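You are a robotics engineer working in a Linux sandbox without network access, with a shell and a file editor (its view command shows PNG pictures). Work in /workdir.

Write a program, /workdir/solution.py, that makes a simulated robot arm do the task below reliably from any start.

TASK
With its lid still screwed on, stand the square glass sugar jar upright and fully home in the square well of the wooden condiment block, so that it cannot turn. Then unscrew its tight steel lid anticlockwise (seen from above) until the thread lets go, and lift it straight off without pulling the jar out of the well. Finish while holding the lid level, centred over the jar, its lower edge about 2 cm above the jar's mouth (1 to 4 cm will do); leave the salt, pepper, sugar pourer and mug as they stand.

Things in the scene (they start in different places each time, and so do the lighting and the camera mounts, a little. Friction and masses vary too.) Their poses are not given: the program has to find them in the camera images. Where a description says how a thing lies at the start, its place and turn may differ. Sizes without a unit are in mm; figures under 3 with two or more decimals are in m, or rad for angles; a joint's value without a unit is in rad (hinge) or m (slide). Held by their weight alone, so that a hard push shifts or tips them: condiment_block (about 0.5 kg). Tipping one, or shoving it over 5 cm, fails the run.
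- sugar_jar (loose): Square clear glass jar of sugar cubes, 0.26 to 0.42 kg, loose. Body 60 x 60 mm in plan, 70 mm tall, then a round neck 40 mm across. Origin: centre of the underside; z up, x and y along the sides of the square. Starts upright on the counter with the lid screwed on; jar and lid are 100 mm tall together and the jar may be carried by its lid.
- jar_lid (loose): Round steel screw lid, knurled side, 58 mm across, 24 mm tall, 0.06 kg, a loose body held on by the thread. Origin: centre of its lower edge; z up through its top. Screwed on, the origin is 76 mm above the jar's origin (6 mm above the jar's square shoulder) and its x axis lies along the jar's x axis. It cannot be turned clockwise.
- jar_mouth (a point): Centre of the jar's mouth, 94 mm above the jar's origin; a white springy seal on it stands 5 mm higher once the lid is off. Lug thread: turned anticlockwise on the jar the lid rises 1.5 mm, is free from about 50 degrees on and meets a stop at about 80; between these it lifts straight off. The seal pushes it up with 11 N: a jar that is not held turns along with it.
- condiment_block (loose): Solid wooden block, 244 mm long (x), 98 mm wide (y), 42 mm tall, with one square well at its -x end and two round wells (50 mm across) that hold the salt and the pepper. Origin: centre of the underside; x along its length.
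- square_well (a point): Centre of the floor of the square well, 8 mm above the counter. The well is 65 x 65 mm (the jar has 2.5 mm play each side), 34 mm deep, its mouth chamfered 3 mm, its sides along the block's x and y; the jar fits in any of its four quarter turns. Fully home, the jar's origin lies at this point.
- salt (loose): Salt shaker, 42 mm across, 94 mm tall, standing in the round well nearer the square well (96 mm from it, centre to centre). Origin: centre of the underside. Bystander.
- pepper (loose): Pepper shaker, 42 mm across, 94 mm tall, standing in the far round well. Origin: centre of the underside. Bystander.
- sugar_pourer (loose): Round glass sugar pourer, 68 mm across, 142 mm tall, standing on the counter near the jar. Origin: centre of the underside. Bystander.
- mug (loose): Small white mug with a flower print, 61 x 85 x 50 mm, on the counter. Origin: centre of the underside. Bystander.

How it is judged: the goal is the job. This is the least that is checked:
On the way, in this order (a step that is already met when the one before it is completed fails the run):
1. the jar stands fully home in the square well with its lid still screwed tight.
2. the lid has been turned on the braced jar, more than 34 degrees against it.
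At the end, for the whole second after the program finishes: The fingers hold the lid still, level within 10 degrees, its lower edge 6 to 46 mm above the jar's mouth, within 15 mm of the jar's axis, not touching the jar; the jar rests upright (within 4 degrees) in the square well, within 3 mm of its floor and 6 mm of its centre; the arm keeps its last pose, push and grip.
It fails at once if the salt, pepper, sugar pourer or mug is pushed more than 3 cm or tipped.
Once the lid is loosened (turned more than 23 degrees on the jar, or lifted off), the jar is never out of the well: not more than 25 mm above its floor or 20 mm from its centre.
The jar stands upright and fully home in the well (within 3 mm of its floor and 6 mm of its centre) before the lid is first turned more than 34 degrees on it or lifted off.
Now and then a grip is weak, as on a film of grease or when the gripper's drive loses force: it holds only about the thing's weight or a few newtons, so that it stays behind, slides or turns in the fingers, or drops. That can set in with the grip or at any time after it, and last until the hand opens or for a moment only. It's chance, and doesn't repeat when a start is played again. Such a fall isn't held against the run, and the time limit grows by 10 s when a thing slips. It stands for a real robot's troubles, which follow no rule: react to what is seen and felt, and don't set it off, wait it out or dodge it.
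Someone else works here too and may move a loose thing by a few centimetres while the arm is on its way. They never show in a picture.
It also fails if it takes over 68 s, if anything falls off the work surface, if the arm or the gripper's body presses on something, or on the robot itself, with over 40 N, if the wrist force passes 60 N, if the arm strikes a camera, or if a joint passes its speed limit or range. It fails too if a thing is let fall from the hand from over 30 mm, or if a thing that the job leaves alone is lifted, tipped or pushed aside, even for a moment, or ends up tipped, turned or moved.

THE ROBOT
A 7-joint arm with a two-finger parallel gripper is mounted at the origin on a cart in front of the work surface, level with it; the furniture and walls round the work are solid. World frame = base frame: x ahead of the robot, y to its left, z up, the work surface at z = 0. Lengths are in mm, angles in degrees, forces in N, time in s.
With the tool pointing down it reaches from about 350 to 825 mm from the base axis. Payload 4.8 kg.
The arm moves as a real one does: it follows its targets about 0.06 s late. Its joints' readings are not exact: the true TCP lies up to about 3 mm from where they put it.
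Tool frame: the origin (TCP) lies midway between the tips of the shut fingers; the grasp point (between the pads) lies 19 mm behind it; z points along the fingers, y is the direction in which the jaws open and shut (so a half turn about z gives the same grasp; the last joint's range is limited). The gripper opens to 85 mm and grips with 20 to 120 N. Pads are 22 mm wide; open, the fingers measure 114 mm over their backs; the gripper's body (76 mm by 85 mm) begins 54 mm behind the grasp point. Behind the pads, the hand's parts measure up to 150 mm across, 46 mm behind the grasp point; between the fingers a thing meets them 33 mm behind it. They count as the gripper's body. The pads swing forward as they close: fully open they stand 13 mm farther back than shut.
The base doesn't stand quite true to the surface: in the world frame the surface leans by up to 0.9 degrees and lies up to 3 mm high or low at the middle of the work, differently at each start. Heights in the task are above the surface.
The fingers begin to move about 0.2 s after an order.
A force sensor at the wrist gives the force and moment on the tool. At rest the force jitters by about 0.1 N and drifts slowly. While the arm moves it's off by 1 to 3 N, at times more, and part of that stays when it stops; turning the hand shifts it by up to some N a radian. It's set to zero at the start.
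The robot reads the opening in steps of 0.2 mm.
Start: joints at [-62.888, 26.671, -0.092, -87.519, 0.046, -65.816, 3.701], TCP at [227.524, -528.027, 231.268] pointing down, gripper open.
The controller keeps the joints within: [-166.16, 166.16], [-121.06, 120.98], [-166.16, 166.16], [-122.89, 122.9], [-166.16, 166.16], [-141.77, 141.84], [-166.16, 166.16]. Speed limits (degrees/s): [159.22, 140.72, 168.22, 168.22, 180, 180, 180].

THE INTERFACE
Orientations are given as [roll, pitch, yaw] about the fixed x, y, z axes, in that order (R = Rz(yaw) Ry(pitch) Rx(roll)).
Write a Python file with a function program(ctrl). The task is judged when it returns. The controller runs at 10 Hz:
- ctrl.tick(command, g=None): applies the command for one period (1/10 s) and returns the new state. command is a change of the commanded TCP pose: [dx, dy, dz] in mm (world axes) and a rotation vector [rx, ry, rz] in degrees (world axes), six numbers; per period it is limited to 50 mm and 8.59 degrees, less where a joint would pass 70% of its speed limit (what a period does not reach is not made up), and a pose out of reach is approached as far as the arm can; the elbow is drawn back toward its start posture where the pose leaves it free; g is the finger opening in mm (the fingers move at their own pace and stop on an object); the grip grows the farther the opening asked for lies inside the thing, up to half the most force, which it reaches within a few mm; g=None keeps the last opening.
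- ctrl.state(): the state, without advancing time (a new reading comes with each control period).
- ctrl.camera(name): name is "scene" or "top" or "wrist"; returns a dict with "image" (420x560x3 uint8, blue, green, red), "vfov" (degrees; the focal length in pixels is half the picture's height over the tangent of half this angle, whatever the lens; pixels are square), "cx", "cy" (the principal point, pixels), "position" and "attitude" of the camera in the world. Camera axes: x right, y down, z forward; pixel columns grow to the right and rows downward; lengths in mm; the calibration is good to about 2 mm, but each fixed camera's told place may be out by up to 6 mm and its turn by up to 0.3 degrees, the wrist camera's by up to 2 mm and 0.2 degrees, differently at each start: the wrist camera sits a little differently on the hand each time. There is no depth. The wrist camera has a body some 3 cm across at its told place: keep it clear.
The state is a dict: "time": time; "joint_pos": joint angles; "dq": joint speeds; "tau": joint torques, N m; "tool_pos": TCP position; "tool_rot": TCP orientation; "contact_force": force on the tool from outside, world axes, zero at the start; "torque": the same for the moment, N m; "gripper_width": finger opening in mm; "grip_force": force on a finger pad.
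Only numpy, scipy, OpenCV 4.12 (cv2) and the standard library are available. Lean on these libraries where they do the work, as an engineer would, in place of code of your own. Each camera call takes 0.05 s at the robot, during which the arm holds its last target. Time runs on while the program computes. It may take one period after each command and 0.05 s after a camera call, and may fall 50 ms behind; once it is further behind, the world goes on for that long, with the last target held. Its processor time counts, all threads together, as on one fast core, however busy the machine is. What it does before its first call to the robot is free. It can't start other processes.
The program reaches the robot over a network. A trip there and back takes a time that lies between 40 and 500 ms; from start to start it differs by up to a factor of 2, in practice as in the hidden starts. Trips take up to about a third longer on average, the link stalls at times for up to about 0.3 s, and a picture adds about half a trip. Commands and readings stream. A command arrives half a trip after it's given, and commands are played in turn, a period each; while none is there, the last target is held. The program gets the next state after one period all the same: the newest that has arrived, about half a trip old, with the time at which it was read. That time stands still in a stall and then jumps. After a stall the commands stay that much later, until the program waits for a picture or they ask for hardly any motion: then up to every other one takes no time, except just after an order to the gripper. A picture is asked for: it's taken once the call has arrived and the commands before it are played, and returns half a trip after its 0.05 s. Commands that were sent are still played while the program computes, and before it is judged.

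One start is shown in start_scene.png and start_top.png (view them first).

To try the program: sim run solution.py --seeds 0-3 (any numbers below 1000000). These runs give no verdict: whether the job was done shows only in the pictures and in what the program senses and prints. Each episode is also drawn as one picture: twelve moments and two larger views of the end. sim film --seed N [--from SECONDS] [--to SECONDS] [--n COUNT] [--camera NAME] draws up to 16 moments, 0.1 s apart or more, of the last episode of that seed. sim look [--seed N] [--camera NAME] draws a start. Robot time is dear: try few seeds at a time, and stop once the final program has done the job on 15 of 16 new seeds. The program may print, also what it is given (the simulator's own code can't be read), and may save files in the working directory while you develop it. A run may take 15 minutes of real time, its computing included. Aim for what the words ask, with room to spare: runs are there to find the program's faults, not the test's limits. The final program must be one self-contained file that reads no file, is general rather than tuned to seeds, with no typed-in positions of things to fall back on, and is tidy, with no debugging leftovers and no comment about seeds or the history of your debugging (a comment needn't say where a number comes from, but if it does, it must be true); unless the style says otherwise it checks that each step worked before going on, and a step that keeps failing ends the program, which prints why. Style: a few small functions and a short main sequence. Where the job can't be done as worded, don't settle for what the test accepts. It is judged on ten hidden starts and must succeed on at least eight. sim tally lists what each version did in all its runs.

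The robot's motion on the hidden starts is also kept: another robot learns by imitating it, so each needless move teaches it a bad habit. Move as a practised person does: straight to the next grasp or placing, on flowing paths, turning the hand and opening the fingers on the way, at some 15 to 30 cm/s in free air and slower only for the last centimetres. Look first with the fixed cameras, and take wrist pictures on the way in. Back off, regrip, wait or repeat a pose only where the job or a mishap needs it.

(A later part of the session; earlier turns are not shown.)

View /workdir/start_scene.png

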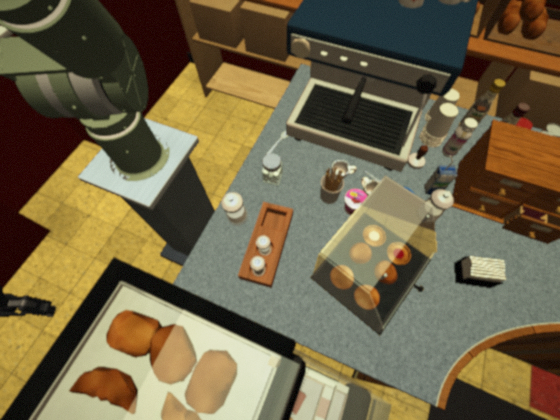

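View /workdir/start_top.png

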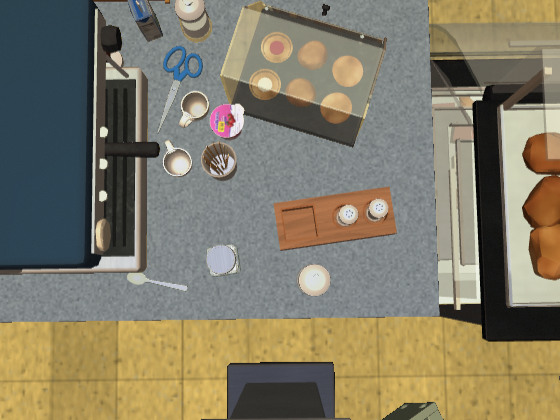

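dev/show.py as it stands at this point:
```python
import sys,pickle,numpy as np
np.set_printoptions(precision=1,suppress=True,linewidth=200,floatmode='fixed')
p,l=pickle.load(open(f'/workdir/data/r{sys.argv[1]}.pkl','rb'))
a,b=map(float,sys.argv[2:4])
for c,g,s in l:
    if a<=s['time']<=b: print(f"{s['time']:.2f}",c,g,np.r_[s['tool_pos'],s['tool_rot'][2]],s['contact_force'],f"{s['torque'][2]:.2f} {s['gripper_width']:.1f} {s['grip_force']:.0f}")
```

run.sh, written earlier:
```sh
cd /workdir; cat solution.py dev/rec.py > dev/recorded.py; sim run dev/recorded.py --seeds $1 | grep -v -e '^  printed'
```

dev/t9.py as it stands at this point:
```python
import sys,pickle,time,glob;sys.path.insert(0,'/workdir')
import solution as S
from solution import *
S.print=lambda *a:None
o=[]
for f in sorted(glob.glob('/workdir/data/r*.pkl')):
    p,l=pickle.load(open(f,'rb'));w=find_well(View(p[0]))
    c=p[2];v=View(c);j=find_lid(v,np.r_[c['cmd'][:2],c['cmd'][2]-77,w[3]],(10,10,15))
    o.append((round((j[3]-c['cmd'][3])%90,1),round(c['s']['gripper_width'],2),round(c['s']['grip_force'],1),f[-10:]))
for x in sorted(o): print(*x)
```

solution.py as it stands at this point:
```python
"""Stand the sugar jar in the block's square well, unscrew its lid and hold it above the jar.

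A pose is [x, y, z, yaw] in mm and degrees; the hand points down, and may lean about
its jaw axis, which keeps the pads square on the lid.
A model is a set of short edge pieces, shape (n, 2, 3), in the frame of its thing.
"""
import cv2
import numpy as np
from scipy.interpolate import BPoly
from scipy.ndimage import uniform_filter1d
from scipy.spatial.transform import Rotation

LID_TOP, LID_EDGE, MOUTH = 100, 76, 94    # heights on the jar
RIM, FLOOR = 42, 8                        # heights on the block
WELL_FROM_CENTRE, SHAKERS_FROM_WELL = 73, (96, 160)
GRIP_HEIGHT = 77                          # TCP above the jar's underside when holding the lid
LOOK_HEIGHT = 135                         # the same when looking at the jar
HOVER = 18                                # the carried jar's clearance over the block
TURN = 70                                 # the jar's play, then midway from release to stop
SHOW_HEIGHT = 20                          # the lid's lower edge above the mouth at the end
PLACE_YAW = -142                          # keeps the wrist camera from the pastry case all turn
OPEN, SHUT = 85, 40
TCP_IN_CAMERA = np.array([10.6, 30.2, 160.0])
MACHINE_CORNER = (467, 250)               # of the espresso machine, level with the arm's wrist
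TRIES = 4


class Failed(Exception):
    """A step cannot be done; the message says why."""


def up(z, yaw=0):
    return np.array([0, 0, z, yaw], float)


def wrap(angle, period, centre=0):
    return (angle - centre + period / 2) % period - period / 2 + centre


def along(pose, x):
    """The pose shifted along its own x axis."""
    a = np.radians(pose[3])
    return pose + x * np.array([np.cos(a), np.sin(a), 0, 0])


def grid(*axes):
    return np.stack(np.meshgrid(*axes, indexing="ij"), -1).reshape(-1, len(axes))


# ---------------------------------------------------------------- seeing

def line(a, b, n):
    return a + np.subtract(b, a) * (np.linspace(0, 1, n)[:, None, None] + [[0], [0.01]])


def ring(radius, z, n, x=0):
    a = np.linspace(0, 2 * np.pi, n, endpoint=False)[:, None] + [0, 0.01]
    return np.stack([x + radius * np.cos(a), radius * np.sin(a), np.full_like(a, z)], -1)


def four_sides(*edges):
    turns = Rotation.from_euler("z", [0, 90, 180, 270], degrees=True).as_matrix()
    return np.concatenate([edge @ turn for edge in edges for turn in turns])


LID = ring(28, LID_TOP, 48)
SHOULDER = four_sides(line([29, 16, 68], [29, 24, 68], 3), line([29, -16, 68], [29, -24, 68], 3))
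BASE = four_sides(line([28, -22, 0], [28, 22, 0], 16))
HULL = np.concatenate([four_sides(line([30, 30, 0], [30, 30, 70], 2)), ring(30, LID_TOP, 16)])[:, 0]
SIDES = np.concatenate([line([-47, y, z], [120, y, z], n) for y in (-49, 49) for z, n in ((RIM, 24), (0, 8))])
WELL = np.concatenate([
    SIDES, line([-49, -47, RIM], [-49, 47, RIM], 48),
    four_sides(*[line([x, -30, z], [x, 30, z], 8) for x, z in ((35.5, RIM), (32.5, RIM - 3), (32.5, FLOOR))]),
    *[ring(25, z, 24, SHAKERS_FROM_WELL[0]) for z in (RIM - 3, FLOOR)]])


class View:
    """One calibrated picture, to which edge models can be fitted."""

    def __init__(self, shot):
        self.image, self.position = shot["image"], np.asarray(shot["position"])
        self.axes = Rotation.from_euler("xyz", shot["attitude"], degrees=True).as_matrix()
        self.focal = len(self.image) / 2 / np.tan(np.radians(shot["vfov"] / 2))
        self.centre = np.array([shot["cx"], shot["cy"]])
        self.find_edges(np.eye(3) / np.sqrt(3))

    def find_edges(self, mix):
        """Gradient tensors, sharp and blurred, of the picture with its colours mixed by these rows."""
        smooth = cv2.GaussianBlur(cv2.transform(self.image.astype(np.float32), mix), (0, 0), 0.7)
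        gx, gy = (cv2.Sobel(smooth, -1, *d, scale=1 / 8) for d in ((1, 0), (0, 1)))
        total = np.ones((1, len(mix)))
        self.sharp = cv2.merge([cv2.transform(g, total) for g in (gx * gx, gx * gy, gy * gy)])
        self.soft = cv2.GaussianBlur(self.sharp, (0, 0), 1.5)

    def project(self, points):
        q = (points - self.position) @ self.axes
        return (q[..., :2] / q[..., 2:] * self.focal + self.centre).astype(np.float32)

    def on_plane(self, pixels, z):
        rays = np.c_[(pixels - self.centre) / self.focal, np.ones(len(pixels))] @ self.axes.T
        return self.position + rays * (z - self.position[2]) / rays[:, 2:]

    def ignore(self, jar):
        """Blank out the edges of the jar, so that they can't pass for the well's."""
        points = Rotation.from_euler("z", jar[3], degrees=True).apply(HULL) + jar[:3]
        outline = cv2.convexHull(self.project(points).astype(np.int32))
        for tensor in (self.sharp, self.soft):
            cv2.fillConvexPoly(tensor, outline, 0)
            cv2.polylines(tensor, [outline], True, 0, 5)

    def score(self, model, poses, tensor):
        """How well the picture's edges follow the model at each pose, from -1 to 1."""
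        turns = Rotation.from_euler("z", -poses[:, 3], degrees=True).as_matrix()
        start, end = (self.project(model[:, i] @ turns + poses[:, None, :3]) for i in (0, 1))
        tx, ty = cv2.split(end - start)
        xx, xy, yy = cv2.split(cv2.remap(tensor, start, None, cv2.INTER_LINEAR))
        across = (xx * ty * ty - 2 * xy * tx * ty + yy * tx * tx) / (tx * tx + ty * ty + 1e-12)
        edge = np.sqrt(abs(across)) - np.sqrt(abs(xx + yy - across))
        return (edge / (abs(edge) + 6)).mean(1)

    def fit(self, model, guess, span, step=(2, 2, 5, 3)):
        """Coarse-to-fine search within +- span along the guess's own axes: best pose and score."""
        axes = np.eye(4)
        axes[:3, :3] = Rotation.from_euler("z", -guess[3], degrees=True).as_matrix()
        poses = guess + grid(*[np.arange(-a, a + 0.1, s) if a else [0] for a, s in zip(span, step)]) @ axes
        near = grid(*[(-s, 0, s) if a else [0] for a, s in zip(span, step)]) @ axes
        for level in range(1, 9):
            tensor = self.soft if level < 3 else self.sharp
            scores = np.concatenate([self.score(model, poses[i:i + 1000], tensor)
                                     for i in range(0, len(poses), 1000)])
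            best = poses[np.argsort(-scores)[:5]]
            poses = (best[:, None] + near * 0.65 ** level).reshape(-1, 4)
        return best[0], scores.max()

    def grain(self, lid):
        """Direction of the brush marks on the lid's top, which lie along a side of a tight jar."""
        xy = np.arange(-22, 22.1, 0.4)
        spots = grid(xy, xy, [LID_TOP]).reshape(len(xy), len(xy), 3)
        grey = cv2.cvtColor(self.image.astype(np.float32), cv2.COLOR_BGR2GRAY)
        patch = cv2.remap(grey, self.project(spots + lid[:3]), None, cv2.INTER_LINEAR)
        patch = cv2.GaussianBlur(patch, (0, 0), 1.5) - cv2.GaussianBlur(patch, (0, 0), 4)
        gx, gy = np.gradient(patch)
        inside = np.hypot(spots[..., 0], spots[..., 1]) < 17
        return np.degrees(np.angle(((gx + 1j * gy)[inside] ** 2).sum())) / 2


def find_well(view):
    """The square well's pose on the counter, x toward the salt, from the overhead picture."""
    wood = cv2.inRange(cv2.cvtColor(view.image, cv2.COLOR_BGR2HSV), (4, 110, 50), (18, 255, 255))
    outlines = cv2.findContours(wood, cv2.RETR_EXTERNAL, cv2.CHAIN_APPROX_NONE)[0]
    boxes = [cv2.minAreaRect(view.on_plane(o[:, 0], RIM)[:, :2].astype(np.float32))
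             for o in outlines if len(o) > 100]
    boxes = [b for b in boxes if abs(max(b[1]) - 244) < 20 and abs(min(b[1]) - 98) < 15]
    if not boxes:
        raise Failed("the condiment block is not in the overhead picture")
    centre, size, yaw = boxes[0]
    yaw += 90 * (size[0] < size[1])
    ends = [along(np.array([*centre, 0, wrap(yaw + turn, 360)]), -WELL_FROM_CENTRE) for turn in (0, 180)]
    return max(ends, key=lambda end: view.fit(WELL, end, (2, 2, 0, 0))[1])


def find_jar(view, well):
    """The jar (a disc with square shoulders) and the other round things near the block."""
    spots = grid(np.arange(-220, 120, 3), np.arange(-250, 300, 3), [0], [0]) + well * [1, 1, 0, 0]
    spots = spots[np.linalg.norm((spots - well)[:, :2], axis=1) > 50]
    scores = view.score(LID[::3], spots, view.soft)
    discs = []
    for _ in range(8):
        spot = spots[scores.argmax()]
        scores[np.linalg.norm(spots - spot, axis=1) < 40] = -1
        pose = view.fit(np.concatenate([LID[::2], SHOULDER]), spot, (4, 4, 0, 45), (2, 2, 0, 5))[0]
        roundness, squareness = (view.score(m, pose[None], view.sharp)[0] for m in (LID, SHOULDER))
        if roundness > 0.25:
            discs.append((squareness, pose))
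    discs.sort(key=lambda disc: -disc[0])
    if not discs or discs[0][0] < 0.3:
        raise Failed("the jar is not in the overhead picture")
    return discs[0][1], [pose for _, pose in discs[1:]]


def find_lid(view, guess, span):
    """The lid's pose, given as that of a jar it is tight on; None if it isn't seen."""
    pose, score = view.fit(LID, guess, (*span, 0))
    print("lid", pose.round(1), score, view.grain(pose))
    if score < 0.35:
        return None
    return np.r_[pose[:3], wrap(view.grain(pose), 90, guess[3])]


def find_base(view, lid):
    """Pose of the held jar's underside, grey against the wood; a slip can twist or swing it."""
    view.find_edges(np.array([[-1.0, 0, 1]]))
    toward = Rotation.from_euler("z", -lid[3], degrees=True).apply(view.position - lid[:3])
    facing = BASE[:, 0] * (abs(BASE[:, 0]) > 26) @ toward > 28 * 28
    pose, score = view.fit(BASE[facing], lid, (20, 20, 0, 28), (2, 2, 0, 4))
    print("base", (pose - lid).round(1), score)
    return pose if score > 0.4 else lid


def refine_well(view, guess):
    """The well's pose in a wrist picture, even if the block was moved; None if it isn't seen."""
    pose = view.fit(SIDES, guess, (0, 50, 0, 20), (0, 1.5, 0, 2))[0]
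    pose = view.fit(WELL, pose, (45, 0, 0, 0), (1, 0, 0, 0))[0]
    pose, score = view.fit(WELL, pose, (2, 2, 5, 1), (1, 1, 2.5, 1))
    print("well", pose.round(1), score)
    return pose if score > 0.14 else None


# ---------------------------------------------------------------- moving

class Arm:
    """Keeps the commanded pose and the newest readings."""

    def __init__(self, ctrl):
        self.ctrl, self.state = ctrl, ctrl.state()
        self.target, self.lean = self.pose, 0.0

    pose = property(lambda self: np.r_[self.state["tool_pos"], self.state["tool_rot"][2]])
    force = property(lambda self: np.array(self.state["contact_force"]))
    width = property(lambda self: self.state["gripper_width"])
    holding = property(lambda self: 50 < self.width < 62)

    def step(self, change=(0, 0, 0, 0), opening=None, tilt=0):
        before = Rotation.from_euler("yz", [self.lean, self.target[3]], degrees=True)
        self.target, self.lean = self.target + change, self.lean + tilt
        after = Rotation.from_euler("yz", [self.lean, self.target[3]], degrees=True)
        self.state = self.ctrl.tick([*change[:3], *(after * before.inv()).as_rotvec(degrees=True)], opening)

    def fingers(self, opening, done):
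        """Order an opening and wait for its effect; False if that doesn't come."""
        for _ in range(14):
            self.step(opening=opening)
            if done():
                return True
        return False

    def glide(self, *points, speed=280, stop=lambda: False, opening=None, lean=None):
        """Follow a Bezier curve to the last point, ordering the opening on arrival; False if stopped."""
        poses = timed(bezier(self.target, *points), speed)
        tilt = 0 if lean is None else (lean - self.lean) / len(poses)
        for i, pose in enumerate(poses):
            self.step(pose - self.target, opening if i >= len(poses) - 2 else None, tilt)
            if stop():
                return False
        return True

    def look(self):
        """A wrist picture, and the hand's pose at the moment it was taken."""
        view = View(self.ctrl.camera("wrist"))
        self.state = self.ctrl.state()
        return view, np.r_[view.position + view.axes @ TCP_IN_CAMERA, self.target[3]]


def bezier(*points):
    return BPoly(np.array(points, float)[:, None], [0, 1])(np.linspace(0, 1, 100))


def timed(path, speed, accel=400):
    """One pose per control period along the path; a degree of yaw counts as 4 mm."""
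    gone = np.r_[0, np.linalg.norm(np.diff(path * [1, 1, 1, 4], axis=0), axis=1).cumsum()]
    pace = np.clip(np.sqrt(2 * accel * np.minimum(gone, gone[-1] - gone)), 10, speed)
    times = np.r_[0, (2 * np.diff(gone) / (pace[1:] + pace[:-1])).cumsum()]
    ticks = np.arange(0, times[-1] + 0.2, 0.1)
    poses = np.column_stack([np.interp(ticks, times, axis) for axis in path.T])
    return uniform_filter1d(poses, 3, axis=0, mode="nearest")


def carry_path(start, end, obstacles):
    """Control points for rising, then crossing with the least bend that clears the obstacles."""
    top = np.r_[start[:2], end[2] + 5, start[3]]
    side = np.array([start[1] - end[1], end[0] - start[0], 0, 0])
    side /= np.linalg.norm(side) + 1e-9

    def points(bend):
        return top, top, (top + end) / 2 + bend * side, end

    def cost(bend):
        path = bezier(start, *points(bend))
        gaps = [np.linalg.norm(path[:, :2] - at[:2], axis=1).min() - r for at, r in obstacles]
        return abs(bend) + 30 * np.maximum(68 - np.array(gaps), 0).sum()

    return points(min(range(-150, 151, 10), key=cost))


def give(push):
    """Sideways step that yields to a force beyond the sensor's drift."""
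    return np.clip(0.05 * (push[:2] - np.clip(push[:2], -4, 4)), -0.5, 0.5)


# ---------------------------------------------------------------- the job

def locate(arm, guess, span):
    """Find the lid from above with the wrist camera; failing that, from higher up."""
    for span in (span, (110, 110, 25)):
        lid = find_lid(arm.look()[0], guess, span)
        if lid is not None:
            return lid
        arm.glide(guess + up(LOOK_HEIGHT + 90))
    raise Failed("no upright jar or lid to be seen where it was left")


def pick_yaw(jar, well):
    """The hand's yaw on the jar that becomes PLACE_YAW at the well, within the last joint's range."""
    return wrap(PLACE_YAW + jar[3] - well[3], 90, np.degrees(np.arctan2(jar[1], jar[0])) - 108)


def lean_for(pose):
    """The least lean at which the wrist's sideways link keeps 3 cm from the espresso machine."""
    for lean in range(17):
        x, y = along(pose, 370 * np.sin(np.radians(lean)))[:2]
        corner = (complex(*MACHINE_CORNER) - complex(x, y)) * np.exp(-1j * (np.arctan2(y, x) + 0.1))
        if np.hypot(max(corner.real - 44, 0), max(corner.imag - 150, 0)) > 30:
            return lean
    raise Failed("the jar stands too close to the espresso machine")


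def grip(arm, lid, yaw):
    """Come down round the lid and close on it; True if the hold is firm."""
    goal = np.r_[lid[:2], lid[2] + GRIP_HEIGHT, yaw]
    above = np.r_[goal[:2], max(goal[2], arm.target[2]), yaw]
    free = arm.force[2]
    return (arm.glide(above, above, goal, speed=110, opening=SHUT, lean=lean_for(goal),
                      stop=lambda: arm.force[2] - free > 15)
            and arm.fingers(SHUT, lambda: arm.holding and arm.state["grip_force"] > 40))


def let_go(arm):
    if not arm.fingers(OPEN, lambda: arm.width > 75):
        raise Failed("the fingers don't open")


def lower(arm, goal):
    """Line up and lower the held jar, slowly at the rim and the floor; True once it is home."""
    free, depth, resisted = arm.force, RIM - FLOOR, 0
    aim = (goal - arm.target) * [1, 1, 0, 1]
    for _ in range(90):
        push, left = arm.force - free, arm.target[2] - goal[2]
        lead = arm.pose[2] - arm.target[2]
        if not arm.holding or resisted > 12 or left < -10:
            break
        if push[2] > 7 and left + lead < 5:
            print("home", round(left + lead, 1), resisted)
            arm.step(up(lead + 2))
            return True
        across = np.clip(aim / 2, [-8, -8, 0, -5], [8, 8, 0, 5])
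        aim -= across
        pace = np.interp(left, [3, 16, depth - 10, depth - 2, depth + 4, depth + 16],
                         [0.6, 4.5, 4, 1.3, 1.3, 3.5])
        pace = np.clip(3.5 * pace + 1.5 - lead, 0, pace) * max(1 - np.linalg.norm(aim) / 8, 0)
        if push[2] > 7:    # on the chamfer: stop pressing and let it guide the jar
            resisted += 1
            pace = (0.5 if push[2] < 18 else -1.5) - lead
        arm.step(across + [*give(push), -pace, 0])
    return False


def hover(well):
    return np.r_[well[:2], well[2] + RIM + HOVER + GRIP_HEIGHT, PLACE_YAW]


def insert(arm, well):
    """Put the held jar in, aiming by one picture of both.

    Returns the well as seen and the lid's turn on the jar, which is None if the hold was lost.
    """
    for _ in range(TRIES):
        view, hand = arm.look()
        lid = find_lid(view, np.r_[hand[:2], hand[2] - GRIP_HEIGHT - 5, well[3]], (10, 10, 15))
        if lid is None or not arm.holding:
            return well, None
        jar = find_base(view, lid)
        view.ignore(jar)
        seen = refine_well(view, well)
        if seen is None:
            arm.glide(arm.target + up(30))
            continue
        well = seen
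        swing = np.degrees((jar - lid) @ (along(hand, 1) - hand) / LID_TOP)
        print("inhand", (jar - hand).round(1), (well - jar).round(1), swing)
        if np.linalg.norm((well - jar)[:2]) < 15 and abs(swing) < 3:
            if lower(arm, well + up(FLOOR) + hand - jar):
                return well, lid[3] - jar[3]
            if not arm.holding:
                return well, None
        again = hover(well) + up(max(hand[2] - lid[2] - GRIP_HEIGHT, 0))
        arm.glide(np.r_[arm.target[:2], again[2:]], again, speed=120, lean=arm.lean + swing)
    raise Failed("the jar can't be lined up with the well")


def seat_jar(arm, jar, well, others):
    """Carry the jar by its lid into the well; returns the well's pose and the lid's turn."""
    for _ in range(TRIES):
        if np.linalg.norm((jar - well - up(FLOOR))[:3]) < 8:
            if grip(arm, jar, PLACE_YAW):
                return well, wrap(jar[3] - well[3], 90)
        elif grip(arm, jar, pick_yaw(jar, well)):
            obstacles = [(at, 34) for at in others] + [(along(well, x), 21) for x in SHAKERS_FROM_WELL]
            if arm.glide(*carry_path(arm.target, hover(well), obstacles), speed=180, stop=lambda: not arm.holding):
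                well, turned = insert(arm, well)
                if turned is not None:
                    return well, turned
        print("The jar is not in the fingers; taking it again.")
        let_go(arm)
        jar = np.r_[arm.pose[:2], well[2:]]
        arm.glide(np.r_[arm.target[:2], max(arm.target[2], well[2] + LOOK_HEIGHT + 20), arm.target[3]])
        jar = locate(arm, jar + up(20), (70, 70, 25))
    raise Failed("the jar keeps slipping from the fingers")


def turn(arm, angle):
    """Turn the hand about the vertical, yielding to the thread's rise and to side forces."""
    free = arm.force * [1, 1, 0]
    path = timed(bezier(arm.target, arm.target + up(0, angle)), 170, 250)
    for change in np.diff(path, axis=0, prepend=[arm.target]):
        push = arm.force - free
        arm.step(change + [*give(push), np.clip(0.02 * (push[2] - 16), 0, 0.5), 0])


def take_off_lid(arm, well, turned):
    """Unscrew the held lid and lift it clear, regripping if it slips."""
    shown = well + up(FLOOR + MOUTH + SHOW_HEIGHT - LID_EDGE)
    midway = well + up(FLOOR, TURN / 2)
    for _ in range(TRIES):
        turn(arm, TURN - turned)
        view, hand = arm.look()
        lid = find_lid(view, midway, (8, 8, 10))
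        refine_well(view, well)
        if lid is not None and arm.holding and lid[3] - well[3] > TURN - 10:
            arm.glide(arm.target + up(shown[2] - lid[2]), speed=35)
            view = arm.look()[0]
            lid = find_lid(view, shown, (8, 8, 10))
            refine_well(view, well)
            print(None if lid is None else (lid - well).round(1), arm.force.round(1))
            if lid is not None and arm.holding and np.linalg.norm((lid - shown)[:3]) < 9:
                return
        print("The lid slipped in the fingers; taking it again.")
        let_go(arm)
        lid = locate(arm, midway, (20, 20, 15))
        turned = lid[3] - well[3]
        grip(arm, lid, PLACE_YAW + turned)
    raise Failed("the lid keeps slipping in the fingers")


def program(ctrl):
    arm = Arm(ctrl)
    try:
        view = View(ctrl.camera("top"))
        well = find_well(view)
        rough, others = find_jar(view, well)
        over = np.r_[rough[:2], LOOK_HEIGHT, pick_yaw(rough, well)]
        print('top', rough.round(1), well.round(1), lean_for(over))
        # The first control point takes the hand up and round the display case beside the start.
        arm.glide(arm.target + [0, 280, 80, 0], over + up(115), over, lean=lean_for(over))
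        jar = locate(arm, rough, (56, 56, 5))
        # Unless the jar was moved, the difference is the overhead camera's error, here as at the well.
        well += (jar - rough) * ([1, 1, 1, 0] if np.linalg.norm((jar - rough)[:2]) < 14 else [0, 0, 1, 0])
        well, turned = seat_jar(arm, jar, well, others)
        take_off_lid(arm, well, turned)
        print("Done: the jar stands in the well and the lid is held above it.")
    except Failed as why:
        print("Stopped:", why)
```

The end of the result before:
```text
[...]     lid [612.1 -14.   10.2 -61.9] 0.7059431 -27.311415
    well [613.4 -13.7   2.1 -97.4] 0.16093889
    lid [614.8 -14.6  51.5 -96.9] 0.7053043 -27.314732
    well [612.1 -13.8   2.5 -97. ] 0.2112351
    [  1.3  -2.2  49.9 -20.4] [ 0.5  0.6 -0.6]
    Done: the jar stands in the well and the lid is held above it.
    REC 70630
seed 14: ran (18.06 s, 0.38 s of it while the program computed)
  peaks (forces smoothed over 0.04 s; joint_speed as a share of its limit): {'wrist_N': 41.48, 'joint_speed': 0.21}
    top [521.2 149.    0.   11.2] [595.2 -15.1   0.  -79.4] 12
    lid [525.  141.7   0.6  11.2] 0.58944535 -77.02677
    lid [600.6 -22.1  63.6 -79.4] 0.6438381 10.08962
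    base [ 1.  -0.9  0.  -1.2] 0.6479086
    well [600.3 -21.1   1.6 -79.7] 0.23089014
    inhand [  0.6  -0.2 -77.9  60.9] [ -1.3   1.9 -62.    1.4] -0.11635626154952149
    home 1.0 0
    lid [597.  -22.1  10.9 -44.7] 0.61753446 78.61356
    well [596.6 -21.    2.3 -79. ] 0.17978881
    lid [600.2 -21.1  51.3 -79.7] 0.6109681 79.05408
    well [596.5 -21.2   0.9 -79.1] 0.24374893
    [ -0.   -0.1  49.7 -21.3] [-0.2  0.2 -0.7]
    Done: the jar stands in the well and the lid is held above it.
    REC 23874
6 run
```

```bash
cd /workdir; python3 dev/show.py 23874 11.3 15.5; echo; python3 dev/show.py 71231 12.4 15.5; echo;  python3 dev/show.py 24901 10.3 14
```

```text
11.38 [ 599.7  -20.9   90.7 -140.6] None [ 599.5  -21.4   92.7 -140.6] [-0.1  0.7 -3.4] 0.01 55.5 64
11.47 [ 599.7  -20.9   90.1 -140.6] None [ 599.8  -21.4   92.0 -140.6] [-0.0  0.9 -3.7] 0.02 55.5 64
11.57 [ 599.7  -20.9   89.5 -140.6] None [ 599.9  -21.4   91.4 -140.6] [ 0.2  0.9 -3.2] 0.01 55.5 64
11.67 [ 599.7  -20.9   88.9 -140.6] None [ 600.0  -21.4   90.9 -140.6] [-0.0  0.8 -3.1] 0.01 55.5 64
11.78 [ 599.7  -20.9   88.3 -140.6] None [ 600.0  -21.4   90.4 -140.6] [-0.0  0.5 -3.5] 0.01 55.5 64
11.88 [ 599.7  -20.9   87.7 -140.6] None [ 600.0  -21.3   89.8 -140.6] [-0.1  1.2 -3.5] 0.01 55.5 64
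11.97 [ 599.7  -20.9   87.1 -140.6] None [ 600.0  -21.3   89.3 -140.6] [ 0.0  0.8 -3.7] 0.01 55.5 64
12.07 [ 599.7  -20.9   86.5 -140.6] None [ 599.9  -21.4   88.4 -140.6] [-2.0  0.8  5.0] 0.04 55.5 65
12.18 [ 599.7  -20.9   90.4 -140.6] None [ 600.2  -21.5   87.9 -140.6] [-3.0  1.5 10.2] 0.09 55.5 65
12.28 [ 599.7  -20.9   90.4 -140.4] None [ 600.3  -21.5   87.7 -140.6] [-2.9  2.0 10.2] 0.11 55.5 65
12.38 [ 599.7  -20.9   90.4 -139.8] None [ 600.4  -21.8   87.6 -140.6] [-2.6  3.1 10.5] 0.12 55.5 65
12.47 [ 599.7  -20.9   90.4 -138.7] None [ 600.7  -21.8   87.5 -140.5] [-3.1  1.8 10.6] 0.10 55.5 65
12.57 [ 599.7  -20.9   90.4 -136.9] None [ 601.0  -22.0   87.1 -139.8] [ 0.5  1.0 10.6] -0.02 55.5 65
12.68 [ 599.7  -20.9   90.4 -134.5] None [ 600.7  -21.9   86.7 -138.5] [ 1.6  0.4 11.5] -0.08 55.5 65
12.78 [ 599.7  -20.9   90.4 -131.5] None [ 600.3  -22.0   86.6 -136.6] [ 3.3  0.9 21.1] -0.17 55.5 66
12.87 [ 599.8  -20.9   90.5 -127.9] None [ 599.4  -22.0   86.5 -134.4] [ 3.6  1.3 31.4] -0.22 55.5 67
12.97 [ 599.9  -20.9   90.8 -123.9] None [ 598.2  -21.9   86.4 -131.0] [ 6.9  0.5 38.7] -0.42 55.5 68
13.07 [ 600.2  -20.9   91.3 -119.7] None [ 597.8  -21.9   86.6 -127.3] [ 6.4 -0.6 15.0] -0.33 55.5 66
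13.18 [ 600.5  -20.9   91.3 -115.4] None [ 596.8  -21.7   87.0 -123.2] [ 4.6 -0.6 10.4] -0.23 55.5 65
13.28 [ 600.7  -20.9   91.3 -111.2] None [ 597.0  -21.7   88.5 -119.0] [ 0.8 -0.7  8.7] -0.08 55.5 65
13.38 [ 600.7  -20.9   91.3 -106.9] None [ 596.9  -21.4   89.2 -114.7] [ 0.5  0.5 -3.8] -0.11 55.5 64
13.47 [ 600.7  -20.9   91.3 -102.7] None [ 596.8  -21.4   89.0 -110.5] [-1.0 -0.4  5.1] -0.02 55.5 65
13.57 [600.7 -20.9  91.3 -98.4] None [ 596.9  -21.3   88.9 -106.2] [-1.1 -0.2  7.3] 0.00 55.5 65
13.68 [600.7 -20.9  91.3 -94.2] None [ 597.1  -21.2   88.9 -102.0] [-0.3 -0.3  8.4] -0.02 55.5 65
13.78 [600.7 -20.9  91.3 -89.9] None [597.2 -21.2  89.0 -97.7] [-1.4 -0.5  9.2] 0.01 55.5 65
13.87 [600.7 -20.9  91.3 -85.8] None [597.3 -21.2  89.1 -93.8] [-1.3 -1.2  9.7] 0.00 55.5 65
13.97 [600.7 -20.9  91.3 -82.0] None [597.3 -21.1  89.1 -89.2] [-0.4 -0.0  9.5] -0.00 55.5 65
14.07 [600.7 -20.9  91.3 -78.8] None [597.4 -21.0  89.0 -85.2] [-0.5 -0.0  9.6] 0.00 55.5 65
14.17 [600.7 -20.9  91.3 -76.2] None [597.4 -21.0  88.9 -81.8] [-1.1 -1.2  9.5] 0.03 55.5 65
14.28 [600.7 -20.9  91.3 -74.2] None [597.3 -21.0  88.8 -78.5] [-1.1 -0.0  9.9] 0.03 55.5 65
14.38 [600.7 -20.9  91.3 -72.9] None [597.4 -20.9  88.7 -76.0] [-1.3 -0.7  9.5] 0.02 55.5 65
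14.47 [600.7 -20.9  91.3 -72.2] None [597.4 -21.2  88.7 -74.2] [-1.6  1.5  9.9] 0.03 55.5 65
14.57 [600.7 -20.9  91.3 -71.9] None [597.5 -21.6  88.7 -73.1] [-2.1  1.1  9.1] 0.03 55.5 65
14.68 [600.7 -20.9  91.3 -71.8] None [597.8 -21.7  88.8 -72.4] [-3.0  0.5 10.0] 0.06 55.5 65
15.08 [600.7 -20.9  92.1 -71.8] None [598.2 -23.0  88.8 -71.9] [-2.3  4.8 10.1] -0.03 55.5 65
15.18 [600.7 -20.9  94.1 -71.8] None [598.1 -23.1  88.8 -71.9] [-1.5  5.2  9.7] -0.06 55.5 65
15.28 [600.7 -20.9  97.3 -71.8] None [598.0 -23.4  89.4 -71.8] [0.7 5.9 8.6] -0.11 55.5 65
15.38 [600.7 -20.9 100.8 -71.8] None [597.8 -23.4  90.6 -71.8] [1.3 3.9 2.4] -0.13 55.5 65
15.48 [600.7 -20.9 104.3 -71.8] None [596.2 -23.6  92.0 -71.9] [ 0.2 -0.2 -0.8] -0.02 55.5 64

12.45 [ 650.8  -81.1   90.1 -143.1] None [ 650.8  -81.5   92.2 -143.1] [ 0.3  5.1 -3.6] 0.02 56.2 64
12.56 [ 650.8  -81.1   89.5 -143.1] None [ 651.0  -81.5   91.6 -143.1] [ 0.3  5.1 -3.7] 0.03 56.2 64
12.65 [ 650.8  -81.1   88.9 -143.1] None [ 651.0  -81.5   91.0 -143.1] [ 0.5  5.3 -3.5] 0.02 56.2 64
12.75 [ 650.8  -81.1   88.3 -143.1] None [ 651.0  -81.5   90.5 -143.1] [-0.0  5.1 -3.3] 0.03 56.2 64
12.85 [ 650.8  -81.1   87.7 -143.1] None [ 651.0  -81.5   90.0 -143.1] [ 0.2  4.9 -3.5] 0.03 56.2 64
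12.95 [ 650.8  -81.1   87.1 -143.1] None [ 651.2  -81.5   89.5 -143.0] [0.0 5.6 1.1] 0.05 56.2 65
13.05 [ 650.8  -81.1   86.5 -143.1] None [ 651.5  -81.5   89.2 -143.0] [-1.7  6.3  9.4] 0.10 56.2 65
13.15 [ 650.8  -81.1   91.2 -143.1] None [ 651.7  -81.6   88.9 -143.0] [-1.8  6.3 10.5] 0.11 56.2 66
13.25 [ 650.8  -81.1   91.2 -142.9] None [ 651.7  -81.6   88.4 -143.0] [-1.8  6.5 10.9] 0.09 56.2 66
13.35 [ 650.8  -81.1   91.2 -142.3] None [ 651.8  -81.6   88.2 -143.1] [-1.6  6.9 11.1] 0.11 56.2 66
13.45 [ 650.8  -81.1   91.2 -141.1] None [ 652.0  -81.8   88.3 -143.0] [-1.7  6.4 11.1] 0.11 56.2 66
13.55 [ 650.8  -81.1   91.2 -139.4] None [ 652.3  -82.0   88.1 -142.8] [-1.0  5.4 10.9] 0.03 56.2 66
13.65 [ 650.8  -81.1   91.2 -137.0] None [ 652.2  -81.9   87.7 -141.9] [ 0.9  5.2 10.9] -0.02 56.2 66
13.75 [ 650.8  -81.1   91.2 -134.0] None [ 652.1  -82.0   87.6 -140.4] [ 1.8  4.3 22.2] -0.09 56.2 67
13.85 [ 650.8  -81.1   91.3 -130.4] None [ 651.6  -81.9   87.6 -138.3] [ 3.2  4.0 20.6] -0.11 56.2 66
13.95 [ 650.9  -81.1   91.4 -126.4] None [ 650.7  -81.8   87.4 -135.6] [ 2.9  4.2 37.4] -0.21 56.2 68
14.05 [ 650.9  -81.1   91.9 -122.2] None [ 649.8  -81.6   87.4 -132.2] [ 5.6  5.2 40.5] -0.29 56.2 68
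14.14 [ 651.1  -81.1   92.4 -117.9] None [ 649.3  -81.2   87.6 -128.7] [ 7.3  3.9 21.4] -0.29 56.2 67
14.26 [ 651.3  -81.1   92.5 -113.7] None [ 648.3  -81.0   88.2 -123.9] [4.2 3.0 9.9] -0.17 56.2 66
14.35 [ 651.4  -81.1   92.5 -109.4] None [ 648.4  -81.0   89.5 -120.0] [1.4 3.5 9.4] -0.10 56.2 65
14.45 [ 651.4  -81.1   92.5 -105.2] None [ 648.1  -80.9   90.5 -115.7] [ 0.0  2.3 -3.0] -0.08 56.2 64
14.54 [ 651.4  -81.1   92.5 -100.9] None [ 647.9  -80.8   90.2 -111.9] [-0.2  3.6  0.3] -0.06 56.2 65
14.65 [651.4 -81.1  92.5 -96.7] None [ 648.4  -80.6   90.1 -107.2] [-0.4  3.2  8.2] -0.04 56.2 65
14.75 [651.4 -81.1  92.5 -92.4] None [ 648.6  -80.7   90.2 -103.0] [-0.3  2.1  7.6] -0.03 56.2 65
14.85 [651.4 -81.1  92.5 -88.2] None [648.6 -80.8  90.4 -98.7] [-0.2  1.4  8.1] -0.05 56.2 65
14.95 [651.4 -81.1  92.5 -84.2] None [648.6 -80.7  90.4 -94.5] [-0.6  1.6  9.0] -0.05 56.2 65
15.05 [651.4 -81.2  92.5 -80.7] None [648.7 -80.7  90.5 -90.2] [-0.3  1.0  9.4] -0.04 56.2 66
15.14 [651.4 -81.2  92.5 -77.7] None [648.8 -80.7  90.4 -86.5] [0.0 1.4 8.4] -0.04 56.2 66
15.25 [651.4 -81.3  92.5 -75.4] None [648.9 -80.6  90.3 -82.4] [0.3 0.3 9.8] -0.03 56.2 65
15.35 [651.4 -81.4  92.5 -73.7] None [648.9 -80.6  90.2 -79.2] [ 0.3 -0.2  9.5] -0.04 56.2 66
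15.45 [651.4 -81.5  92.5 -72.6] None [649.0 -80.6  90.1 -76.6] [ 0.0  0.8 10.3] -0.05 56.2 65

10.30 [ 588.6  -66.0   92.4 -141.7] None [ 588.6  -66.4   94.3 -141.6] [ 0.9  2.0 -4.0] 0.05 55.3 64
10.40 [ 588.6  -66.0   91.8 -141.7] None [ 588.6  -66.4   94.0 -141.6] [ 0.2  2.0 -3.3] 0.06 55.3 64
10.50 [ 588.6  -66.0   91.2 -141.7] None [ 589.2  -66.4   93.8 -141.6] [ 0.6  2.0 -3.5] 0.06 55.3 64
10.60 [ 588.6  -66.0   90.6 -141.7] None [ 589.4  -66.5   93.3 -141.6] [ 0.5  2.0 -3.4] 0.04 55.3 64
10.70 [ 588.6  -66.0   90.0 -141.7] None [ 588.9  -66.4   92.3 -141.6] [ 0.4  2.0 -3.2] 0.04 55.3 64
10.80 [ 588.6  -66.0   89.4 -141.7] None [ 588.4  -66.4   91.5 -141.6] [-0.9  2.4 10.5] 0.03 55.3 65
10.90 [ 588.6  -66.0   93.5 -141.7] None [ 588.5  -66.4   91.2 -141.6] [-2.7  2.3 10.7] 0.04 55.3 65
11.00 [ 588.6  -66.0   93.5 -141.5] None [ 588.8  -66.5   91.0 -141.6] [-2.4  1.9 11.0] 0.02 55.3 65
11.10 [ 588.6  -66.0   93.5 -140.9] None [ 588.9  -66.4   90.8 -141.6] [-2.3  1.9 10.6] 0.02 55.3 65
11.20 [ 588.6  -66.0   93.5 -139.7] None [ 588.9  -66.5   90.9 -141.6] [-2.2  1.7 10.6] 0.02 55.3 65
11.30 [ 588.6  -66.0   93.5 -138.0] None [ 588.9  -66.5   90.8 -141.3] [-1.6  1.9 10.6] -0.02 55.3 65
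11.40 [ 588.6  -66.0   93.5 -135.6] None [ 589.4  -66.6   90.7 -140.4] [-2.6  2.7 10.8] 0.01 55.3 65
11.50 [ 588.6  -66.0   93.5 -132.6] None [ 589.8  -66.6   90.4 -139.0] [ 0.1  1.8 11.3] 0.00 55.3 65
11.60 [ 588.6  -66.0   93.5 -129.0] None [ 589.5  -66.6   90.0 -136.9] [ 1.1  2.0 14.6] -0.01 55.3 66
11.70 [ 588.6  -66.0   93.5 -125.0] None [ 589.2  -66.6   90.1 -134.2] [ 0.7  2.2 11.4] -0.00 55.3 65
11.80 [ 588.6  -66.0   93.5 -120.8] None [ 588.9  -66.5   90.2 -130.9] [ 1.7  1.7 10.6] -0.01 55.3 65
11.90 [ 588.6  -66.0   93.5 -116.5] None [ 588.7  -66.5   90.3 -127.1] [ 2.0  1.9 10.9] -0.00 55.3 65
12.00 [ 588.7  -66.0   93.5 -112.3] None [ 588.4  -66.5   90.4 -123.0] [ 2.1  0.7 10.9] 0.01 55.3 65
12.10 [ 588.7  -66.0   93.5 -108.0] None [ 588.1  -66.5   90.5 -118.8] [ 1.8  0.7 11.2] -0.01 55.3 65
12.20 [ 588.7  -66.0   93.5 -103.8] None [ 587.8  -66.5   90.5 -114.5] [ 1.4  0.9 10.7] -0.02 55.3 65
12.30 [588.8 -66.0  93.5 -99.5] None [ 587.7  -66.5   90.5 -110.3] [ 1.5  1.3 11.1] -0.01 55.3 65
12.40 [588.8 -66.0  93.5 -95.3] None [ 587.9  -66.5   90.5 -106.0] [ 1.3  0.5 10.7] -0.01 55.3 65
12.50 [588.8 -66.0  93.5 -91.0] None [ 588.1  -66.5   90.5 -101.8] [ 2.1  0.4 11.1] -0.00 55.3 65
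12.60 [588.8 -66.0  93.5 -86.8] None [588.2 -66.5  90.5 -97.5] [ 1.7  0.5 11.5] -0.02 55.3 65
12.69 [588.8 -66.0  93.5 -82.9] None [588.3 -66.5  90.6 -93.6] [ 2.6  0.7 10.7] -0.04 55.3 65
12.80 [588.9 -66.0  93.5 -79.5] None [588.4 -66.4  90.6 -89.1] [ 2.9  0.3 11.4] -0.05 55.3 65
12.88 [589.0 -66.0  93.5 -76.7] None [588.5 -66.3  90.6 -86.0] [ 3.7  0.6 11.6] -0.04 55.3 65
13.00 [589.1 -66.0  93.5 -74.5] None [588.7 -66.3  90.7 -81.3] [ 4.3 -0.2 10.5] -0.06 55.3 65
13.10 [589.2 -66.0  93.5 -72.9] None [588.7 -66.3  90.8 -79.5] [ 4.1 -0.5 10.7] -0.06 55.3 65
13.20 [589.4 -66.0  93.5 -72.0] None [588.8 -66.5  90.8 -77.0] [ 4.9 -0.0 11.0] -0.08 55.3 65
13.30 [589.6 -66.0  93.5 -71.5] None [589.0 -66.4  90.7 -74.8] [ 4.2 -0.7 10.5] -0.07 55.3 65
13.40 [589.7 -66.0  93.5 -71.4] None [589.0 -66.4  90.7 -73.1] [ 4.3 -0.6 10.7] -0.08 55.3 65
13.99 [589.7 -66.0  94.3 -71.4] None [587.2 -69.5  91.1 -71.2] [ 5.0  0.8 10.6] -0.05 55.3 65
```

```bash
cd /workdir; python3 - <<'E'
s=open('solution.py').read()
s=s.replace('''    path = timed(bezier(arm.target, arm.target + up(0, angle)), 170, 250)
''','''    sag = up(0.4 * arm.lean)    # a leaning hand dips as the arm's joints start to move
    path = timed(bezier(arm.target, arm.target + sag, arm.target, arm.target + up(0, angle)), 170, 250)
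''').replace("left < -10","left < -7")
s=s.replace('''        if lid is None or not arm.holding:
            return well, None
        jar = find_base(view, lid)
        view.ignore(jar)
        seen = refine_well(view, well)
        if seen is None:
''','''        if not arm.holding:
            return well, None
        if lid is not None:
            jar = find_base(view, lid)
            view.ignore(jar)
        if lid is None or (seen := refine_well(view, well)) is None:
''')
open('solution.py','w').write(s)
E
cat > dev/t10.py <<'E'
import sys,pickle,time,glob;sys.path.insert(0,'/workdir')
import solution as S
from solution import *
S.print=lambda *a:None
np.set_printoptions(precision=1,suppress=True,linewidth=200)
for f in sorted(glob.glob('/workdir/data/r*.pkl')):
    p,l=pickle.load(open(f,'rb'));t=View(p[0]);w=find_well(t);j,o=find_jar(t,w)
    r=[]
    for c in p[1:3]:
        v=View(c);v.ignore(np.r_[c['cmd'][:2],0 if c is p[1] else 62,0])
        q,s=v.fit(LID,np.r_[c['cmd'][:2],20,0],(150,150,25,0));r+=[q[:3],round(s,2),round(min(np.linalg.norm((q-x)[:2]) for x in o))]
    print(f[-10:],*r)
E
OMP_NUM_THREADS=1 python3 dev/t10.py
```

```text
r23874.pkl [407.4 189.5  -7.5] 0.24 246 [670.5  97.3  -2.4] 0.31 11
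r24901.pkl [523.5 -61.9  -1.8] 0.29 103 [ 578.9 -154.5   -6.5] 0.23 18
r26567.pkl [526.8 -61.   -2.1] 0.23 95 [443.2 -73.7  25.1] 0.38 13
r32794.pkl [ 536.8 -144.4   19.4] 0.23 21 [655.6 -73.5  -5.7] 0.26 117
r37638.pkl [429.8 -41.5  22.1] 0.31 12 [719.3  36.4  -7. ] 0.22 78
r39655.pkl [ 550.3 -105.8   35.8] 0.23 47 [692.7 -37.5  -0.4] 0.25 135
r39993.pkl [426.9 144.2  -3.7] 0.25 233 [ 589.7 -109.8   -3.9] 0.26 18
r43500.pkl [530.2 -94.5  13.4] 0.25 61 [589.  -87.2  -6.6] 0.27 12
r48111.pkl [505.  -30.8   5.2] 0.23 64 [459.  -69.7  32.5] 0.35 11
r55426.pkl [ 571.8 -128.3   -6.3] 0.24 36 [ 611.9 -150.9   -5.7] 0.25 12
r57711.pkl [ 537.3 -138.    28.7] 0.23 37 [675.5 -32.3  27.1] 0.22 127
r60834.pkl [437.3 170.5  24.8] 0.21 217 [ 672.7 -156.5   31. ] 0.28 100
r70630.pkl [ 535.3 -144.1   25. ] 0.24 68 [ 605.5 -100.9  -11.3] 0.25 9
r71231.pkl [521.  228.8   1.4] 0.27 162 [ 682.8 -145.6   45. ] 0.28 57
r74383.pkl [476.8 159.2  21.8] 0.2 208 [509.8 -80.9  -0.2] 0.21 50
```

```bash
cd /workdir; sed -i 's/if score < 0.35:/if score < 0.42:/' solution.py
cat > dev/fault.py <<'E'

_p0 = program
def program(ctrl):
    G=globals()
    class F:
        active=0;used=False;g=85;phase=None;n=0
        def state(s): return ctrl.state()
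        def camera(s,n): return ctrl.camera(n)
        def tick(s,c,g=None):
            if g is not None: s.g=g
            s.n+=1
            if not s.used and s.phase==MODE[0] and s.n>=MODE[1]: s.used=True;s.active=MODE[2];print('FAULT',MODE,ctrl.state()['time'])
            if s.g==85: s.active=0
            if s.active: s.active-=1;return ctrl.tick(c,MODE[3])
            return ctrl.tick(c,s.g)
    f=F()
    def hook(name):
        o=G[name]
        def w(*a,**k):
            f.phase=name;f.n=0;r=o(*a,**k)
            if name=='turn': f.phase='lift';f.n=0
            return r
        G[name]=w
    for n in ('carry_path','lower','turn'): hook(n)
    if MODE[0]=='moved':
        fj=find_jar
        def g(v,w):
            j,o=fj(v,w);w+=[-15,25,0,6];return j+[22,-25,0,15],o
        G['find_jar']=g
    _p0(f)
E
cat > dev/frun.sh <<'E'
cd /workdir; (cat solution.py; echo "MODE=$2"; cat dev/fault.py dev/rec.py) > dev/faulty_$1.py; sim run dev/faulty_$1.py --seeds $1 | grep -v -e '^  printed'
E
bash dev/frun.sh 12 "('carry_path',3,5,61)"; bash dev/frun.sh 13 "('turn',10,99,59)";  bash dev/frun.sh 14 "('lift',11,5,61)"; bash dev/frun.sh 5 "('moved',0,0,0)"; bash dev/frun.sh 6 "('lower',14,5,61)"
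```

```text
seed 12: ran (26.47 s, 1.01 s of it while the program computed)
  peaks (forces smoothed over 0.04 s; joint_speed as a share of its limit): {'wrist_N': 14.06, 'joint_speed': 0.41}
    top [448.2 -49.9   0.   -4.5] [588.1 -60.    0.  -99.4] 0
    lid [448.9 -56.4   4.3  -4.5] 0.67167443 86.26489
    FAULT ('carry_path', 3, 5, 61) 5.6833
    The jar is not in the fingers; taking it again.
    lid [557.2 -79.8   9.6 -99.4] 0.24980028 -10.123392
    lid [447.  -55.7   3.4 -99.4] 0.68726796 87.47596
    lid [588.  -66.9  65.2 -99.4] 0.71704507 80.29893
    base [ 0.  -0.7  0.  -1.3] 0.654336
    well [590.  -65.7   3.9 -99.2] 0.21989456
    inhand [ -0.7  -1.2 -77.4  41. ] [  2.    1.9 -61.4   1.8] 0.2260938923194932
    home 1.2 0
    lid [589.4 -67.8  12.4 -64.2] 0.7106138 -29.834581
    well [590.6 -65.7   4.3 -99.4] 0.20563418
    lid [591.5 -65.6  53.7 -99.2] 0.69866496 -29.727098
    well [589.5 -66.1   3.7 -99.2] 0.20433746
    [  1.5   0.1  49.9 -20.5] [-0.4  0.5 -0.4]
    Done: the jar stands in the well and the lid is held above it.
    REC 24901
seed 12 drawn, picture: /workdir/pics/film_43_12.png
1 run
seed 13: ran (24.93 s, 0.5 s of it while the program computed)
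  peaks (forces smoothed over 0.04 s; joint_speed as a share of its limit): {'wrist_N': 11.52, 'joint_speed': 0.41}
    top [ 488.2 -130.2    0.   -15.5] [620.6  -9.4   0.  -96.8] 0
    lid [ 480.4 -134.5    3.   -15.5] 0.68556565 69.694565
    lid [611.  -12.8  61.6 -96.8] 0.73854834 83.26327
    base [-1.5  0.7  0.   1.2] 0.6789148
    well [613.6 -12.4   1.8 -97. ] 0.21236542
    inhand [ -2.    1.6 -76.8  46.5] [  4.1  -0.2 -59.8  -1.4] 0.46135432819675326
    home 1.0 0
    FAULT ('turn', 10, 99, 59) 11.7833
    lid [611.4 -18.4  14.4 -62. ] 0.6328306 -50.32351
    well [613.4 -13.7   2.7 -97.3] 0.18069297
    The lid slipped in the fingers; taking it again.
    lid [615.1 -13.   12.7 -62. ] 0.6199638 -50.015194
    lid [617.1 -12.6  13.  -62. ] 0.70661354 -44.733078
    well [613.  -13.8   1.9 -97.1] 0.17726792
    The lid slipped in the fingers; taking it again.
    lid [616.5 -14.4  12.9 -62. ] 0.6331062 -44.474594
    lid [618.5 -11.5  12.5 -62. ] 0.6871671 -29.855247
    well [614.5 -13.2   2.5 -97.6] 0.18375921
    lid [615.8 -14.5  48.6 -97. ] 0.70801353 -29.479977
    well [614.8 -13.5   1.7 -97.9] 0.21190007
    [  2.2  -2.1  46.8 -22.5] [ 0.3  0.6 -0.5]
    Done: the jar stands in the well and the lid is held above it.
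    REC 70630
seed 13 drawn, picture: /workdir/pics/film_44_13.png
1 run
seed 14: ran (22.71 s, 0.61 s of it while the program computed)
  peaks (forces smoothed over 0.04 s; joint_speed as a share of its limit): {'wrist_N': 12.71, 'joint_speed': 0.21}
    top [521.2 149.    0.   11.2] [595.2 -15.1   0.  -79.4] 12
    lid [525.  141.7   0.6  11.2] 0.589805 -77.03504
    lid [600.7 -22.2  63.8 -79.4] 0.6410875 10.023622
    base [ 1.  -0.9  0.  -1.3] 0.64887524
    well [600.2 -21.2   1.8 -79.7] 0.23145743
    inhand [  0.7  -0.2 -77.7  60.7] [ -1.4   1.8 -62.    1.6] -0.141656474510398
    home 0.9 0
    lid [595.9 -22.   11.  -44.7] 0.61688846 78.607895
    well [595.4 -21.2   2.2 -78.5] 0.1786934
    FAULT ('lift', 11, 5, 61) 16.0667
    lid [599.3 -12.   57.8 -79.7] 0.16927612 66.20362
    well [595.5 -21.3   1.7 -78.5] 0.20301457
    None [ 0.   0.3 -0.2]
    The lid slipped in the fingers; taking it again.
    lid [595.7 -23.   12.3 -44.7] 0.593448 82.42442
    lid [591.8 -25.8  12.5 -44.7] 0.5955706 78.40811
    well [594.2 -22.5   3.  -77.8] 0.19909449
    lid [595.5 -23.6  48.5 -79.7] 0.6235986 78.18434
    well [594.5 -22.9   2.  -78. ] 0.21444972
    [ -4.8  -2.4  46.7 -22.1] [-0.1  0.  -0.7]
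    Done: the jar stands in the well and the lid is held above it.
    REC 23874
seed 14 drawn, picture: /workdir/pics/film_45_14.png
1 run
seed 5: ran (20.79 s, 0.62 s of it while the program computed)
  peaks (forces smoothed over 0.04 s; joint_speed as a share of its limit): {'wrist_N': 32.08, 'joint_speed': 0.33}
    top [ 468.3 -110.1    0.    41. ] [561.   -5.4   0.  -90.4] 0
    lid [447.4 -90.3   0.4  41. ] 0.67845136 -61.72305
    lid [561.5  -3.7  63.5 -90.4] 0.7386692 89.012985
    base [ 1.2  1.3  0.  -1.1] 0.6402433
    well [577.6 -31.7  -0.6 -96.5] 0.2785079
    inhand [  1.3   2.  -76.8  49.9] [ 15.  -29.4 -64.   -4.4] -1.0085753438239529
    lid [578.3 -31.6  58.2 -96.5] 0.7144893 88.435776
    base [-0.9  0.   0.  -0.2] 0.6343591
    well [577.4 -31.7  -1.4 -96.3] 0.27789396
    inhand [ -0.1   1.3 -77.6  50.3] [  0.   -0.1 -59.5  -4.5] 0.40768819101189735
    lid [579.2 -30.9  61.4 -96.3] 0.71527904 88.59728
    base [-0.3  0.3  0.  -1.3] 0.62479377
    well [577.5 -31.7  -1.4 -96.3] 0.2847352
    inhand [  0.3   1.4 -77.3  49.3] [ -1.5  -1.1 -62.8  -3.5] 0.02179631742581598
    home 2.1 0
    lid [576.  -35.    8.6 -61.3] 0.6824584 -26.925001
    well [582.7   5.7  -0.5 -96.2] 0.14483644
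    lid [577.1 -32.3  47.4 -96.3] 0.7009724 -26.984503
    well [575.9 -32.8  -1.3 -95.6] 0.19155788
    [ -0.4  -0.6  48.8 -20.7] [ 0.7  0.2 -0.5]
    Done: the jar stands in the well and the lid is held above it.
    REC 32794
seed 5 drawn, picture: /workdir/pics/film_46_5.png
1 run
seed 6: stopped at 9.65 s: the force at the wrist passed 60 N (9.65 s, 0.21 s of it while the program computed)
  peaks (forces smoothed over 0.04 s; joint_speed as a share of its limit): {'wrist_N': 60.05, 'joint_speed': 0.37}
    top [ 484.8 -123.2    0.    18.5] [612.5 -62.7   0.  -93.4] 0
    lid [ 485.5 -123.7    6.5   18.5] 0.6854553 -71.282486
    lid [613.  -61.7  67.7 -93.4] 0.7381334 85.19277
    base [-0.5  0.3  0.   0.6] 0.70022315
    well [615.1 -61.6   4.2 -93.6] 0.2673424
    inhand [ -0.8   0.9 -77.4  47.8] [  2.6  -0.2 -63.5   0.5] 0.13503928502570475
    FAULT ('lower', 14, 5, 61) 8.65
    REC 55426
seed 6 drawn, picture: /workdir/pics/film_47_6.png
1 run
```

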